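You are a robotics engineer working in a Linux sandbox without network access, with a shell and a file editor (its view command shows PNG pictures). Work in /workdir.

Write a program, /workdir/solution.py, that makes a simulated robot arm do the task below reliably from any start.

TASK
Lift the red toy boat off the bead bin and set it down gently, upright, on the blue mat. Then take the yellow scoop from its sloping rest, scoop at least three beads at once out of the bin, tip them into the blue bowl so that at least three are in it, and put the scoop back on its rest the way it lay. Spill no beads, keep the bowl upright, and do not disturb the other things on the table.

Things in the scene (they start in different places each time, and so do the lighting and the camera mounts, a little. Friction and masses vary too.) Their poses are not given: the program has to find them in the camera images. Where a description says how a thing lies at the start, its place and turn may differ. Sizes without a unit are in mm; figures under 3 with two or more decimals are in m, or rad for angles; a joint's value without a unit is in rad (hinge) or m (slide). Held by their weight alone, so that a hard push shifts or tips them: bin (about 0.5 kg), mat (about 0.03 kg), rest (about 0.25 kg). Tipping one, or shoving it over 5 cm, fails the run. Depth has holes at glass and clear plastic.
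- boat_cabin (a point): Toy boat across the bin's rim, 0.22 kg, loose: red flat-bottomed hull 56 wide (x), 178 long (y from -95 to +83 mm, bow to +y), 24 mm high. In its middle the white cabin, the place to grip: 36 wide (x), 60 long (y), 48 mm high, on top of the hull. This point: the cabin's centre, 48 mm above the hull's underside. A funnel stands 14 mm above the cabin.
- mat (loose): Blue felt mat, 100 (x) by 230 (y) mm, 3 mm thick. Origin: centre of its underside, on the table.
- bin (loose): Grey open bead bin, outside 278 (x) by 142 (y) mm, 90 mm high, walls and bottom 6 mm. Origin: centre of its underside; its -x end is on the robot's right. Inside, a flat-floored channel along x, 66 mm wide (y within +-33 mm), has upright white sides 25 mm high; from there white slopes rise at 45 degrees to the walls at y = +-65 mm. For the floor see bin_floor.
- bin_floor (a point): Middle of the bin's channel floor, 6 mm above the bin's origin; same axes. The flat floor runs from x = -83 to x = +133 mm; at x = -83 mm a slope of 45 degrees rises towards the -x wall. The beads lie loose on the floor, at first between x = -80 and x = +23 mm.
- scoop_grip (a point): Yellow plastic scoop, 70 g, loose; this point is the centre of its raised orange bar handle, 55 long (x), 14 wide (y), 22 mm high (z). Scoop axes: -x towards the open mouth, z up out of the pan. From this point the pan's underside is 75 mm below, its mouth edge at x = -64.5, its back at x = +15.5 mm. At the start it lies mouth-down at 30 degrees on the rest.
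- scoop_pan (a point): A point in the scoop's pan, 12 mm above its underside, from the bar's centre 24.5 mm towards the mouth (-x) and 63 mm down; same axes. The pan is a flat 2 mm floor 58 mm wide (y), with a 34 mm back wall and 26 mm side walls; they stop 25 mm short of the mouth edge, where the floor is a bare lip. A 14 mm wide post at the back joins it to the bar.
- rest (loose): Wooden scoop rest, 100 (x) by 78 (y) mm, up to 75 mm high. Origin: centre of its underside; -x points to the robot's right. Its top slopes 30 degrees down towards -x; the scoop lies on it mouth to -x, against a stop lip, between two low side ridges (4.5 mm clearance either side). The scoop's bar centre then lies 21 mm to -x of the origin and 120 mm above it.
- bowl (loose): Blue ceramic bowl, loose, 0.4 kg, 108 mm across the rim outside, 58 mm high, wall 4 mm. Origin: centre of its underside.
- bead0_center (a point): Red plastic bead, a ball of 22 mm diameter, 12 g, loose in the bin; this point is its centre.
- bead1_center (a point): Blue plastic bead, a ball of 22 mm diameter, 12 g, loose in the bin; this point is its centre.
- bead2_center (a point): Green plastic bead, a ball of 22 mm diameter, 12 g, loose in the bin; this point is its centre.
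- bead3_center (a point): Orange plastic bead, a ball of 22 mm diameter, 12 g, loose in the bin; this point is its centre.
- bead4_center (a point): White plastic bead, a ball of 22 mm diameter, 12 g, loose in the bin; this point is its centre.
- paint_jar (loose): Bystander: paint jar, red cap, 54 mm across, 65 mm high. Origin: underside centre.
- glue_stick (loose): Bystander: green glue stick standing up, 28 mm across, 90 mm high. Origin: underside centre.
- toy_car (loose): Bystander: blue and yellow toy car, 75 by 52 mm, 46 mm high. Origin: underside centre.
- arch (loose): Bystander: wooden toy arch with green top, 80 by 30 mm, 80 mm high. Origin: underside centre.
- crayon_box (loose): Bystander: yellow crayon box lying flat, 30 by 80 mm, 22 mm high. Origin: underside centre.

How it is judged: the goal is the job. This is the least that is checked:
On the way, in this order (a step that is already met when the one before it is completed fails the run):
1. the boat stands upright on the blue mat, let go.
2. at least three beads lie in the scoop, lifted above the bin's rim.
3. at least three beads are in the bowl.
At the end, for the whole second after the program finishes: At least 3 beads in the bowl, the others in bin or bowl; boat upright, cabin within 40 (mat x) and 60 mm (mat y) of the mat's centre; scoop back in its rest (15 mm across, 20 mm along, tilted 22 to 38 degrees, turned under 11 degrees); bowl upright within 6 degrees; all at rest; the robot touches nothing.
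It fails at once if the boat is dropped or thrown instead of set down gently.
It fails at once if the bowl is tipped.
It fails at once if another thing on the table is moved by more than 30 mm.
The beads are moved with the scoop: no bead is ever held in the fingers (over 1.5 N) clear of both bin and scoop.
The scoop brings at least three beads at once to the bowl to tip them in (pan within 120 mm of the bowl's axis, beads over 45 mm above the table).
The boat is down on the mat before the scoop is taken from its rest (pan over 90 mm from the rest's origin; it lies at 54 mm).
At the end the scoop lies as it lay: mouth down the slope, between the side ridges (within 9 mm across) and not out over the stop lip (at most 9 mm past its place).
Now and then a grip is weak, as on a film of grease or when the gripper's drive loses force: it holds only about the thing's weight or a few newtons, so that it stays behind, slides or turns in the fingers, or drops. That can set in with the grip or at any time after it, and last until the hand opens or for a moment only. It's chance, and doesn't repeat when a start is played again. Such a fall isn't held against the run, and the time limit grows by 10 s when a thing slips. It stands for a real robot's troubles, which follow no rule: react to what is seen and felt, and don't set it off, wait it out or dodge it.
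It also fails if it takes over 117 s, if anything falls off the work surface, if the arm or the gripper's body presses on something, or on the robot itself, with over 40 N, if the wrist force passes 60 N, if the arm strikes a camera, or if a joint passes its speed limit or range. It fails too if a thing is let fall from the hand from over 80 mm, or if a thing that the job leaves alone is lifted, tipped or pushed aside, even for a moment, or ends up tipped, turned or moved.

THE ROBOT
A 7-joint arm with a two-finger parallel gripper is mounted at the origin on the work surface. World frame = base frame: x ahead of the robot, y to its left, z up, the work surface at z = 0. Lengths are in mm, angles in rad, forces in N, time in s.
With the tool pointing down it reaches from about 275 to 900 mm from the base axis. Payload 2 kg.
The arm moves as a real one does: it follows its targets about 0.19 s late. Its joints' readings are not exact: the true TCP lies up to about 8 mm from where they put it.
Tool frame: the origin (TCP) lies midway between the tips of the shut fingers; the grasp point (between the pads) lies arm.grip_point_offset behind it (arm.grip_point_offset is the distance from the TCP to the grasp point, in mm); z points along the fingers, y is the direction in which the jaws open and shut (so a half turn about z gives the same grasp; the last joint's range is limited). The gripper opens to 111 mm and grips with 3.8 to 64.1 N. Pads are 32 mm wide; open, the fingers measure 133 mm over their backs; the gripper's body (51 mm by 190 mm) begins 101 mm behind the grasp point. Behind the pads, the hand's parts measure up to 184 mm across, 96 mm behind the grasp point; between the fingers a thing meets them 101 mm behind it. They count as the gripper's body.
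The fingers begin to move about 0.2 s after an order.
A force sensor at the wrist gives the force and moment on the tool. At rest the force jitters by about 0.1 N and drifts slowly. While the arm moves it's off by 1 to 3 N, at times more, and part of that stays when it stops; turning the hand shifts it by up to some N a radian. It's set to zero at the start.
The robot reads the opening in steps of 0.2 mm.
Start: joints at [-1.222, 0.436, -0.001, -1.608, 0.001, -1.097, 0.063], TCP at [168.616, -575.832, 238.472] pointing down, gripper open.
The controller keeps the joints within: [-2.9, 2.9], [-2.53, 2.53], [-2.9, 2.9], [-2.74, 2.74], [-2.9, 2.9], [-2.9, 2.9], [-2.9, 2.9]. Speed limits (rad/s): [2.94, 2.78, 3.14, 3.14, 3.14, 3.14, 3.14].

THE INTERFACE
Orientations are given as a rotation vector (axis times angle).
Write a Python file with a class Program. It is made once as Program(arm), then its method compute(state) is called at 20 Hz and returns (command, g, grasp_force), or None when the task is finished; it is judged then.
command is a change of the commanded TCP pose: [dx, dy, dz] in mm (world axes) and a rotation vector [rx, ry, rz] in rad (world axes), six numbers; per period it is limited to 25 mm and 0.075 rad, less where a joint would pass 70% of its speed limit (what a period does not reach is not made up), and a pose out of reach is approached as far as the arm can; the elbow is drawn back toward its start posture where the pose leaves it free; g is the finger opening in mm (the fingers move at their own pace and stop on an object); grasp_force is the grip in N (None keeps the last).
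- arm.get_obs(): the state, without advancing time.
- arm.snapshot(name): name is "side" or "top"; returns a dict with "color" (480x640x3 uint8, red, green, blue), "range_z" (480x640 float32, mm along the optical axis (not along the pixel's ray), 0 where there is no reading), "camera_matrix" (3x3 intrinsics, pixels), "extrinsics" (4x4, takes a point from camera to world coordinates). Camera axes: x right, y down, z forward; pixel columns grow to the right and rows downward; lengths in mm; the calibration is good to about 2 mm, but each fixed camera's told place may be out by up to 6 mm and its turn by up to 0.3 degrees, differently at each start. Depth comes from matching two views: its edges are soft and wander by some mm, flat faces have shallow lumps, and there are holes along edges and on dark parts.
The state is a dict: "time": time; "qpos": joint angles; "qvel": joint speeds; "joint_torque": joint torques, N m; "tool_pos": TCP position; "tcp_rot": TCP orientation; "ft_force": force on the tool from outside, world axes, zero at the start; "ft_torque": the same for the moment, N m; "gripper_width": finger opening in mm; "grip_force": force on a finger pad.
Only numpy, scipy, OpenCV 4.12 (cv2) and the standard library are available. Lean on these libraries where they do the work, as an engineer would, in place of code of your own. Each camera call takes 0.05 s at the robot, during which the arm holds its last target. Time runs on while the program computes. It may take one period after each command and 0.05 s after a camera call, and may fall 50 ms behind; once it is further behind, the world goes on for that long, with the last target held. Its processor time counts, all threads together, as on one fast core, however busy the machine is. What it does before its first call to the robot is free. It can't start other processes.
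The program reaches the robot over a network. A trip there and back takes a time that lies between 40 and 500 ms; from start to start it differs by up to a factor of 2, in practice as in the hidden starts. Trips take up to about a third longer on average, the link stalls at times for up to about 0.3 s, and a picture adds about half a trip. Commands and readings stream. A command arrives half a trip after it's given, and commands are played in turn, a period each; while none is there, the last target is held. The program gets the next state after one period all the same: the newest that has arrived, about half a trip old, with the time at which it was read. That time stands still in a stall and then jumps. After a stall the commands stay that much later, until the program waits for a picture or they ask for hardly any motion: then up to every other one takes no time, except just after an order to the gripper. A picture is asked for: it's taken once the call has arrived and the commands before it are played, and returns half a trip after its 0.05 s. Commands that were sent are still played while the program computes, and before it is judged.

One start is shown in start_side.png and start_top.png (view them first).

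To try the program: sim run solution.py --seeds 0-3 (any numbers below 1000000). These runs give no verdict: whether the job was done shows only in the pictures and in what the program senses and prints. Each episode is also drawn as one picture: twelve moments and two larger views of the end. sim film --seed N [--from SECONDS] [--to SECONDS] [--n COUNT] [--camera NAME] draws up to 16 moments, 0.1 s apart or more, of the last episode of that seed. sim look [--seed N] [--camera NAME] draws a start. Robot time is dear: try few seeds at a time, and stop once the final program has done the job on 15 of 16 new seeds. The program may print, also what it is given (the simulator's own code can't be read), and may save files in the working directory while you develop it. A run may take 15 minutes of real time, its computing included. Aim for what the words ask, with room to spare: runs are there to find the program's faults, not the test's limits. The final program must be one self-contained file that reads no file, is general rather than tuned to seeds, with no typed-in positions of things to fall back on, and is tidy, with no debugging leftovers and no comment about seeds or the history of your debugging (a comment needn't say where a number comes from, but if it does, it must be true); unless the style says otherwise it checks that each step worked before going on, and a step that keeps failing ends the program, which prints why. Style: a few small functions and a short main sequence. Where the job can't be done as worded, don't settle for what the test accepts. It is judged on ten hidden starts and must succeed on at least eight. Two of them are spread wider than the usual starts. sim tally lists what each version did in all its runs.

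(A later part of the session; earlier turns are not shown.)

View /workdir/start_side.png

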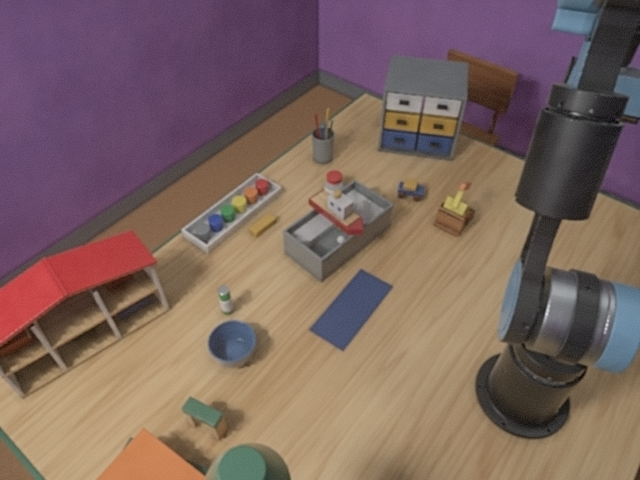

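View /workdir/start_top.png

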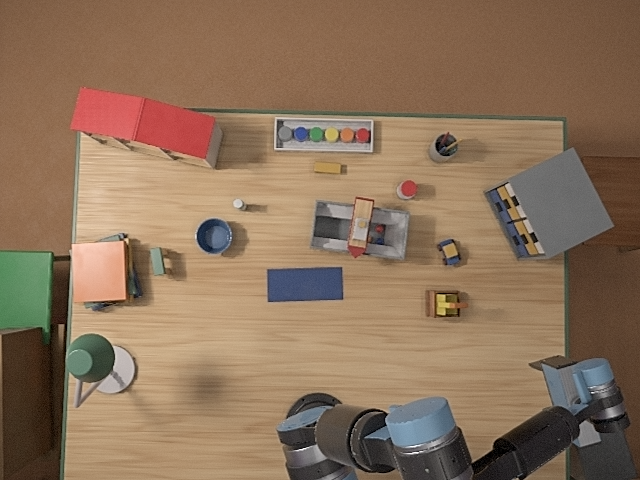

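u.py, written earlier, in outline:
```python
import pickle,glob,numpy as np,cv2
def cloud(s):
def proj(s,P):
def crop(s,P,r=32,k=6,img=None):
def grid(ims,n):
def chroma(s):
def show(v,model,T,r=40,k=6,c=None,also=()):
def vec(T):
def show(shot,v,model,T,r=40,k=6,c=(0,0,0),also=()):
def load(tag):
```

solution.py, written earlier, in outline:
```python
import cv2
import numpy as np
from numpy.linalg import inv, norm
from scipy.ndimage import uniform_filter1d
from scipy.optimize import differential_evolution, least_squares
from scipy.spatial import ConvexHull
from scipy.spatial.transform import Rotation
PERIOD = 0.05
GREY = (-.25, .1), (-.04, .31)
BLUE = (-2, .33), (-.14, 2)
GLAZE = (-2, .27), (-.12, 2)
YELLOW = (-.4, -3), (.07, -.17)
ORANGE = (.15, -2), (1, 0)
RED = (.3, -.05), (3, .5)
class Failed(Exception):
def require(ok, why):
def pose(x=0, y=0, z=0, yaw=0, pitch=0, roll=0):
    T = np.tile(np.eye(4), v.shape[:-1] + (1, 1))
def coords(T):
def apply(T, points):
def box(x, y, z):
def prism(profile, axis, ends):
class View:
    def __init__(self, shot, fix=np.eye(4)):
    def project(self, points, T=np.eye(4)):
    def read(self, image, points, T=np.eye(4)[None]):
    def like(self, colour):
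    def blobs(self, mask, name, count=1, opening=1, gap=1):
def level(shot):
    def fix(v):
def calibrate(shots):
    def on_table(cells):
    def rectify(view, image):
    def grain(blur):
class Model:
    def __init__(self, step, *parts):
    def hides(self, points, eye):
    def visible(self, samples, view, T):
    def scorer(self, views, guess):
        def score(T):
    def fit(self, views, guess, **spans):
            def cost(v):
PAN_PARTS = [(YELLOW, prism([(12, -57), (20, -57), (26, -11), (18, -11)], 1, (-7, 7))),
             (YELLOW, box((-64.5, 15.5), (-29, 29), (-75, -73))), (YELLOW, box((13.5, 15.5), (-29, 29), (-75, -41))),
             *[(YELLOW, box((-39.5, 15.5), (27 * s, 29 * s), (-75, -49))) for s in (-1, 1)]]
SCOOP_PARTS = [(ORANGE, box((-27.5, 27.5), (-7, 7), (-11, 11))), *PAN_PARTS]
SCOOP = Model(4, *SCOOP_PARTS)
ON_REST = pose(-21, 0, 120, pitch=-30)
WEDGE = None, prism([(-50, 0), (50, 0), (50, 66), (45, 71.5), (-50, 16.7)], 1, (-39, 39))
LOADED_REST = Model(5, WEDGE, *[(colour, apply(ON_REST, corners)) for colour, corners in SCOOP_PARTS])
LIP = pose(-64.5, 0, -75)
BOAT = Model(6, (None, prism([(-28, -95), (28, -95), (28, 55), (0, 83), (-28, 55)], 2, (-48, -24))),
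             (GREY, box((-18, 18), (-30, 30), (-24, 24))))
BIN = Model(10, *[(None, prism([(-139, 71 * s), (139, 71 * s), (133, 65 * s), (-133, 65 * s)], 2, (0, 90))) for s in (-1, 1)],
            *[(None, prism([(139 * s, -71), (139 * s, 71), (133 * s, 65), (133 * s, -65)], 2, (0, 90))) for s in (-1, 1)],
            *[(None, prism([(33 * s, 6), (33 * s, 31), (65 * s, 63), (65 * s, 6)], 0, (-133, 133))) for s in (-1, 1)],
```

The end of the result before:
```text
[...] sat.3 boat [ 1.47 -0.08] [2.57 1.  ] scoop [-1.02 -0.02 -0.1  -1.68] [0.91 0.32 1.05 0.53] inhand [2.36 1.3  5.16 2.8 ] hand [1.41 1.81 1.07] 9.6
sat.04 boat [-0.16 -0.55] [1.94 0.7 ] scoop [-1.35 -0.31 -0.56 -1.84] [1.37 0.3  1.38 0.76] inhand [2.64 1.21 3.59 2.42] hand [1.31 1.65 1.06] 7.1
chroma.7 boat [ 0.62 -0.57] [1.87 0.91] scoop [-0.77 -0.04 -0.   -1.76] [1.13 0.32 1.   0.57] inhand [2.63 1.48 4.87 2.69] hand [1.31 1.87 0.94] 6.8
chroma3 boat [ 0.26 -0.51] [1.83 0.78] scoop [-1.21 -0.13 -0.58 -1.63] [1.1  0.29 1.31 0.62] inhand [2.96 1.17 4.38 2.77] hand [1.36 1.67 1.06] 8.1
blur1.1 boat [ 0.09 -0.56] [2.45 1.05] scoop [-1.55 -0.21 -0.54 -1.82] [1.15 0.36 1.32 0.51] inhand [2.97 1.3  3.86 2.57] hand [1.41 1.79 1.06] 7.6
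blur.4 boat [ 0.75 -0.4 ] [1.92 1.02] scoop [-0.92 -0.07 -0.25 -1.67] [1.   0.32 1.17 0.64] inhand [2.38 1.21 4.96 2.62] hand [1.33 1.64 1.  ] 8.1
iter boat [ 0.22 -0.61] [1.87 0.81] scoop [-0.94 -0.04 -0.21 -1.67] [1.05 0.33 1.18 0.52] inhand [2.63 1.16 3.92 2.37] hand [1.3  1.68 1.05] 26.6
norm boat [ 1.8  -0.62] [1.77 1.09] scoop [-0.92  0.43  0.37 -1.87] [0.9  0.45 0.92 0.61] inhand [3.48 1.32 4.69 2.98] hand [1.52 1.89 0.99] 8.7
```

```bash
cd /workdir; cat > ov.py <<'E'
import sys
from u import *
import solution as S
from solution import pose,inv,coords
ims=[]
for t in sys.argv[1].split(','):
    r=load(t)
    for k in map(int,sys.argv[2].split(',')):
        sh,V=r['looks'][k];m=S.hand_model(sh[0]['state']['gripper_width'])
        H,_=m.fit(V,pose(*sh[0]['error'])@sh[0]['goal'],x=14,y=14,z=14)
        for v in V:v.blockers=[(m,H)]
        g=H@inv(pose(x=-3,z=-1,yaw=180));T,sc=S.SCOOP.fit(V,g,x=10,y=4,z=10,pitch=20);print(t,k,coords(inv(g)@T),sc,np.ravel(S.SCOOP.scorer(V,g)(g[None])),(H-sh[0]['goal'])[:3,3])
        ims+=[show(s,v,S.SCOOP,X,34,7,(-10,0,-40)) for X in (g,T) for s,v in zip(sh,V)]
cv2.imwrite('v.png',grid(ims,4))
E
python3 ov.py 10171 6,7,8,9; cp v.png v2.png; python3 ov.py 10173 6,7,8,9;  python3 -c "
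from u import *
import solution as S
r=load(10173);trace(r,35.5,44,2,S.pose(611.93,62.14,-1.28,97.79))"
```

View /workdir/v2.png

View /workdir/v.png

```text
10171 6 [-0.5   0.79  4.98  0.   -3.64 -0.  ] [0.65 0.57] [0.63 0.55] [7.54 3.18 5.17]
10171 7 [ 1.01  1.52  9.14 -0.   -0.33  0.  ] [0.61 0.28] [0.59 0.25] [7.2  5.88 3.66]
10171 8 [-6.5  -2.51 -3.09 -0.   -5.87 -0.  ] [0.6  0.32] [0.6  0.31] [7.84 5.33 6.3 ]
10171 9 [-4.41 -3.95 -4.7  -0.   -2.2   0.  ] [0.56 0.93] [0.54 0.91] [7.06 4.86 4.51]
10173 6 [-4.81 -0.91 -1.08 -0.   -5.13  0.  ] [0.63 0.59] [0.62 0.58] [-1.16  4.69  4.06]
10173 7 [-0.12 -0.67  2.19 -0.   -3.04  0.  ] [0.63 0.36] [0.61 0.39] [-1.77  8.64  2.01]
10173 8 [ 7.42 -1.41 -4.75  0.    4.2   0.  ] [0.68 0.51] [0.66 0.51] [-6.38  8.49  1.51]
10173 9 [-3.02 -1.1   0.21  0.   -3.64 -0.  ] [0.62 0.67] [0.62 0.67] [-0.57  2.75  3.81]
35.53 [ 35.     0.     7.45  -0.   -28.     0.  ] [ 0.11 -0.55 -0.66] [-0.5  -0.06 -0.01] 13.9 40.0
35.64 [ 35.     0.     7.15  -0.   -28.     0.  ] [-0.02 -0.25 -0.5 ] [-0.49 -0.06  0.  ] 13.9 40.0
35.72 [ 35.     0.     6.85  -0.   -28.     0.  ] [-0.22 -0.07 -0.33] [-0.49 -0.07 -0.01] 13.9 40.0
35.84 [ 35.     0.     6.55  -0.   -28.     0.  ] [-0.08  0.09 -0.75] [-0.49 -0.07 -0.  ] 13.9 40.0
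35.94 [ 35.     0.     6.25  -0.   -28.     0.  ] [-0.25  0.05 -0.17] [-0.5  -0.06 -0.  ] 13.9 40.0
36.04 [ 35.     0.     5.95  -0.   -28.     0.  ] [-0.32  0.01 -0.54] [-0.5  -0.07 -0.  ] 13.9 40.0
36.13 [ 35.     0.     5.65  -0.   -28.     0.  ] [-0.12 -0.03 -0.45] [-0.49 -0.06 -0.01] 13.9 40.0
36.23 [ 35.     0.     5.35  -0.   -28.     0.  ] [-0.05 -0.13 -0.55] [-0.5  -0.07 -0.  ] 13.9 40.0
36.33 [ 35.     0.     5.05  -0.   -28.     0.  ] [-0.23 -0.31 -0.73] [-0.5  -0.06 -0.  ] 13.9 40.0
36.42 [ 35.     0.     4.75  -0.   -28.     0.  ] [ 0.16 -0.2  -0.5 ] [-0.5  -0.06 -0.  ] 13.9 40.0
36.53 [ 35.     0.     4.45  -0.   -28.     0.  ] [-0.21  0.04 -0.69] [-0.5  -0.06  0.  ] 13.9 40.0
36.64 [ 35.     0.     4.15  -0.   -28.     0.  ] [-0.04 -0.26 -0.8 ] [-0.5  -0.07 -0.  ] 13.9 40.0
36.74 [ 35.     0.     3.85  -0.   -28.     0.  ] [ 0.11 -0.3  -0.62] [-0.49 -0.06 -0.  ] 13.9 40.0
36.83 [ 35.     0.     3.55  -0.   -28.     0.  ] [-0.33 -0.51 -0.81] [-0.49 -0.06 -0.  ] 13.9 40.0
36.93 [ 35.     0.     3.25  -0.   -28.     0.  ] [-0.11 -0.01 -0.61] [-0.5  -0.07 -0.01] 13.9 40.0
37.04 [ 35.     0.     2.95  -0.   -28.     0.  ] [-0.13 -0.47 -0.63] [-0.5  -0.07  0.  ] 13.9 40.0
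37.12 [ 35.     0.     2.65  -0.   -28.     0.  ] [-0.21 -0.19 -0.82] [-0.5  -0.07  0.  ] 13.9 40.0
37.23 [ 35.     0.     2.35  -0.   -28.     0.  ] [ 0.01 -0.28 -0.47] [-0.49 -0.07  0.01] 13.9 40.0
37.33 [ 35.     0.     2.05  -0.   -28.     0.  ] [ 0.1  -0.19 -0.46] [-0.5  -0.06  0.  ] 13.9 40.0
37.44 [ 35.     0.     1.75  -0.   -28.     0.  ] [ 0.03  0.02 -0.71] [-0.49 -0.07  0.  ] 13.9 40.0
37.54 [ 35.     0.     1.45  -0.   -28.     0.  ] [ 0.15 -0.08 -0.97] [-0.49 -0.06  0.  ] 13.9 40.0
37.63 [ 35.     0.     1.15  -0.   -28.     0.  ] [ 0.22  0.03 -0.67] [-0.49 -0.07  0.01] 13.9 40.0
37.73 [ 35.     0.     0.85  -0.   -28.     0.  ] [ 0.11  0.16 -0.74] [-0.5  -0.07 -0.  ] 13.9 40.0
37.81 [ 35.     0.     0.55  -0.   -28.     0.  ] [ 0.23  0.04 -0.52] [-0.49 -0.06  0.  ] 13.9 40.0
37.92 [ 35.     0.     0.88  -0.   -28.     0.  ] [-0.06 -0.2   2.08] [-0.37 -0.01  0.  ] 13.9 40.0
38.04 [ 33.6    0.     1.84  -0.   -28.     0.  ] [-0.72 -0.22  4.93] [-0.22  0.13  0.03] 13.9 40.0
38.14 [ 30.33   0.     2.8   -0.   -28.    -0.  ] [-0.66 -0.52  7.72] [-0.11  0.27  0.05] 13.9 40.0
38.23 [ 25.67   0.     2.8   -0.   -28.    -0.  ] [-0.49 -0.33  8.73] [-0.06  0.3   0.06] 13.9 40.0
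38.33 [ 21.    0.    2.8  -0.  -28.   -0. ] [-0.93  0.04  9.31] [0.09 0.32 0.06] 13.9 40.0
38.44 [ 16.33   0.     2.8   -0.   -28.    -0.  ] [-0.05  3.06  4.03] [ 0.36  0.   -0.02] 13.9 40.0
38.53 [ 11.67   0.     2.8   -0.   -28.    -0.  ] [ 0.63  0.63 -0.57] [-0.44 -0.06  0.  ] 13.9 40.0
38.62 [  7.    0.    2.8  -0.  -28.   -0. ] [ 0.73  0.02 -1.12] [-0.5  -0.06  0.01] 13.9 40.0
38.73 [  2.32   0.     2.8   -0.   -27.89   0.  ] [-0.04  0.22 -0.45] [-0.5  -0.07  0.  ] 13.9 40.0
38.84 [ -2.4    0.     2.8   -0.   -27.32   0.  ] [-0.2  -0.64 -0.99] [-0.49 -0.07  0.  ] 13.9 40.0
38.92 [ -7.18   0.     2.8   -0.   -26.3    0.  ] [-0.48  0.14 -1.25] [-0.47 -0.07 -0.  ] 13.9 40.0
38.92 [-11.96   0.     2.8   -0.   -25.17   0.  ] [-0.48  0.14 -1.25] [-0.47 -0.07 -0.  ] 13.9 40.0
38.92 [-16.74   0.     2.8   -0.   -24.04   0.  ] [-0.48  0.14 -1.25] [-0.47 -0.07 -0.  ] 13.9 40.0
39.24 [-21.52   0.     2.8   -0.   -22.91   0.  ] [-0.5   0.33 -0.68] [-0.5  -0.06  0.  ] 13.9 40.0
39.33 [-26.31   0.     2.8   -0.   -21.78   0.  ] [-0.24  0.61 -0.81] [-0.48 -0.07  0.01] 13.9 40.0
39.44 [-31.09   0.     2.8   -0.   -20.65   0.  ] [-0.57  0.48 -1.1 ] [-0.47 -0.04 -0.  ] 13.9 40.0
39.53 [-35.87   0.     2.8   -0.   -19.52   0.  ] [-0.05 -0.07 -0.55] [-0.47 -0.06 -0.  ] 13.9 40.0
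39.62 [-40.65   0.     2.8   -0.   -18.39   0.  ] [ 0.61 -0.62 -0.82] [-0.43 -0.07  0.  ] 13.9 40.0
39.73 [-45.44   0.     2.8   -0.   -17.26   0.  ] [-0.02  0.57 -0.73] [-0.4  -0.05 -0.  ] 13.9 40.0
39.83 [-50.22   0.     2.8   -0.   -16.13   0.  ] [-0.77  0.5  -0.71] [-0.37 -0.05  0.  ] 13.9 40.0
39.85 [-53.57   0.     2.8   -0.   -15.34   0.  ] [-0.87  0.17 -0.68] [-0.38 -0.04 -0.  ] 13.9 40.0
40.00 [-55.    0.    2.8  -0.  -15.    0. ] [-0.23 -0.34 -1.62] [-0.34 -0.05  0.  ] 13.9 40.0
40.12 [-56.21   0.     2.8   -0.   -14.87   0.  ] [-0.7   0.42 -0.83] [-0.32 -0.04 -0.  ] 13.9 40.0
40.22 [-58.63   0.     2.8   -0.   -14.62   0.  ] [-0.04  1.27 -0.79] [-0.29 -0.04 -0.  ] 13.9 40.0
40.33 [-61.04   0.     2.8   -0.   -14.37   0.  ] [ 0.22 -0.01 -0.4 ] [-0.28 -0.03 -0.  ] 13.9 40.0
40.42 [-63.46   0.     2.8   -0.   -14.12   0.  ] [ 0.62  0.14 -0.49] [-0.22 -0.03  0.  ] 13.9 40.0
40.53 [-65.88   0.     2.8   -0.   -13.87   0.  ] [-0.22  0.51 -1.07] [-0.17 -0.01  0.  ] 13.9 40.0
40.64 [-68.29   0.     2.8   -0.   -13.62   0.  ] [ 0.06  0.25 -1.41] [-0.13  0.   -0.  ] 13.9 40.0
40.73 [-70.71   0.     2.8   -0.   -13.37   0.  ] [ 0.11 -0.06 -1.61] [-0.14 -0.01 -0.  ] 13.9 40.0
40.83 [-73.13   0.     2.8   -0.   -13.12   0.  ] [ 0.3   0.77 -0.9 ] [-0.16 -0.02 -0.  ] 13.9 40.0
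40.92 [-75.54   0.     2.8   -0.   -12.87   0.  ] [ 0.28  0.56 -0.68] [-0.17 -0.02  0.  ] 13.9 40.0
41.04 [-77.96   0.     2.8   -0.   -12.62   0.  ] [ 0.21  0.63 -0.6 ] [-0.17 -0.02  0.  ] 13.9 40.0
41.12 [-80.38   0.     2.8   -0.   -12.37   0.  ] [ 0.59  0.4  -0.55] [-0.16 -0.02  0.  ] 13.9 40.0
41.23 [-82.79   0.     2.8   -0.   -12.12   0.  ] [ 0.1  -0.02 -1.09] [-0.15 -0.02 -0.  ] 13.9 40.0
41.33 [-84.5    0.     3.29  -0.   -11.     0.  ] [ 0.15  0.44 -0.61] [-0.15 -0.01 -0.  ] 13.9 40.0
41.43 [-85.5    0.     4.25  -0.    -9.     0.  ] [-0.65  0.52 -0.42] [-0.1   0.02 -0.02] 13.9 40.0
41.46 [-86.5    0.     5.22  -0.    -7.     0.  ] [-0.52  0.16  0.59] [-0.05  0.06 -0.01] 13.9 40.0
41.63 [-87.5    0.     6.19  -0.    -5.     0.  ] [-0.38  0.05 -1.72] [-0.07  0.11 -0.01] 13.9 40.0
41.73 [-88.5    0.     7.15  -0.    -3.     0.  ] [-0.51  1.1  -0.33] [ 0.01 -0.    0.  ] 13.9 40.0
41.83 [-89.5    0.     8.12  -0.    -1.     0.  ] [-0.16  0.17 -0.99] [-0.02  0.02  0.  ] 13.9 40.0
41.94 [-90.87   0.     9.47  -0.     0.65  -0.  ] [ 0.22  0.43 -0.47] [-0.05 -0.02 -0.  ] 13.9 40.0
42.03 [-92.61   0.    11.21  -0.     1.94   0.  ] [ 0.01  0.41 -1.09] [-0.    0.02 -0.  ] 13.9 40.0
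42.12 [-94.36   0.    12.96  -0.     3.23   0.  ] [-0.18 -0.64 -0.7 ] [-0.01 -0.02  0.01] 13.9 40.0
42.23 [-96.1    0.    14.7   -0.     4.52   0.  ] [ 0.14 -0.44 -0.15] [ 0.06 -0.02  0.01] 13.9 40.0
42.34 [-97.84   0.    16.44  -0.     5.81  -0.  ] [ 0.91  0.15 -0.53] [ 0.1  -0.03  0.01] 13.9 40.0
42.43 [-99.58   0.    18.18  -0.     7.1   -0.  ] [-0.29  0.14 -0.7 ] [ 0.15 -0.01  0.01] 13.9 40.0
42.52 [-101.32    0.     19.92   -0.      8.39    0.  ] [ 0.8   0.8  -0.81] [ 0.22 -0.    0.01] 13.9 40.0
42.64 [-103.07    0.     21.67   -0.      9.68   -0.  ] [ 0.09  0.27 -0.56] [ 0.27  0.03 -0.01] 13.9 40.0
42.73 [-104.81    0.     23.41   -0.     10.97   -0.  ] [-0.16  0.71  0.44] [0.31 0.02 0.01] 13.9 40.0
42.83 [-106.55    0.     25.15   -0.     12.26    0.  ] [0.11 0.85 0.74] [ 0.41  0.06 -0.  ] 13.9 40.0
42.94 [-108.29    0.     26.89   -0.     13.55   -0.  ] [-0.38  2.24  4.95] [ 0.66  0.14 -0.01] 13.9 40.0
43.04 [-110.03    0.     28.63   -0.     14.84   -0.  ] [-0.13  3.    8.44] [0.83 0.18 0.  ] 13.9 40.0
43.11 [-111.78    0.     30.38   -0.     16.13    0.  ] [-1.49  3.86  8.42] [ 0.85  0.26 -0.02] 13.9 40.0
43.24 [-113.52    0.     32.12   -0.     17.42    0.  ] [-1.68  3.99 10.07] [ 0.84  0.41 -0.06] 13.9 40.0
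43.34 [-115.26    0.01   33.86   -0.     18.71   -0.  ] [-1.55  4.19 10.58] [ 0.79  0.35 -0.04] 13.9 40.0
43.44 [-116.71    0.01   35.31   -0.     19.78   -0.  ] [-1.32  4.62 11.08] [ 0.75  0.32 -0.04] 13.9 40.0
43.53 [-116.78    0.01   36.08   -0.     20.04   -0.  ] [-2.23  4.94 11.67] [ 0.73  0.31 -0.03] 13.9 40.0
43.63 [-115.67    0.01   38.49   -0.     20.22   -0.  ] [-0.71  4.49 12.4 ] [ 0.69  0.28 -0.03] 13.9 40.0
43.74 [-113.67    0.     42.82   -0.     20.56   -0.  ] [-1.56  4.95 12.58] [ 0.62  0.25 -0.03] 13.9 40.0
43.84 [-110.97    0.     49.12   -0.     21.     -0.  ] [-0.85  5.61 12.6 ] [ 0.55  0.23 -0.02] 13.9 40.0
43.92 [-108.13    0.     57.5    -0.     21.44    0.  ] [-1.47  5.42 15.4 ] [ 0.53  0.26 -0.04] 13.9 40.0
```

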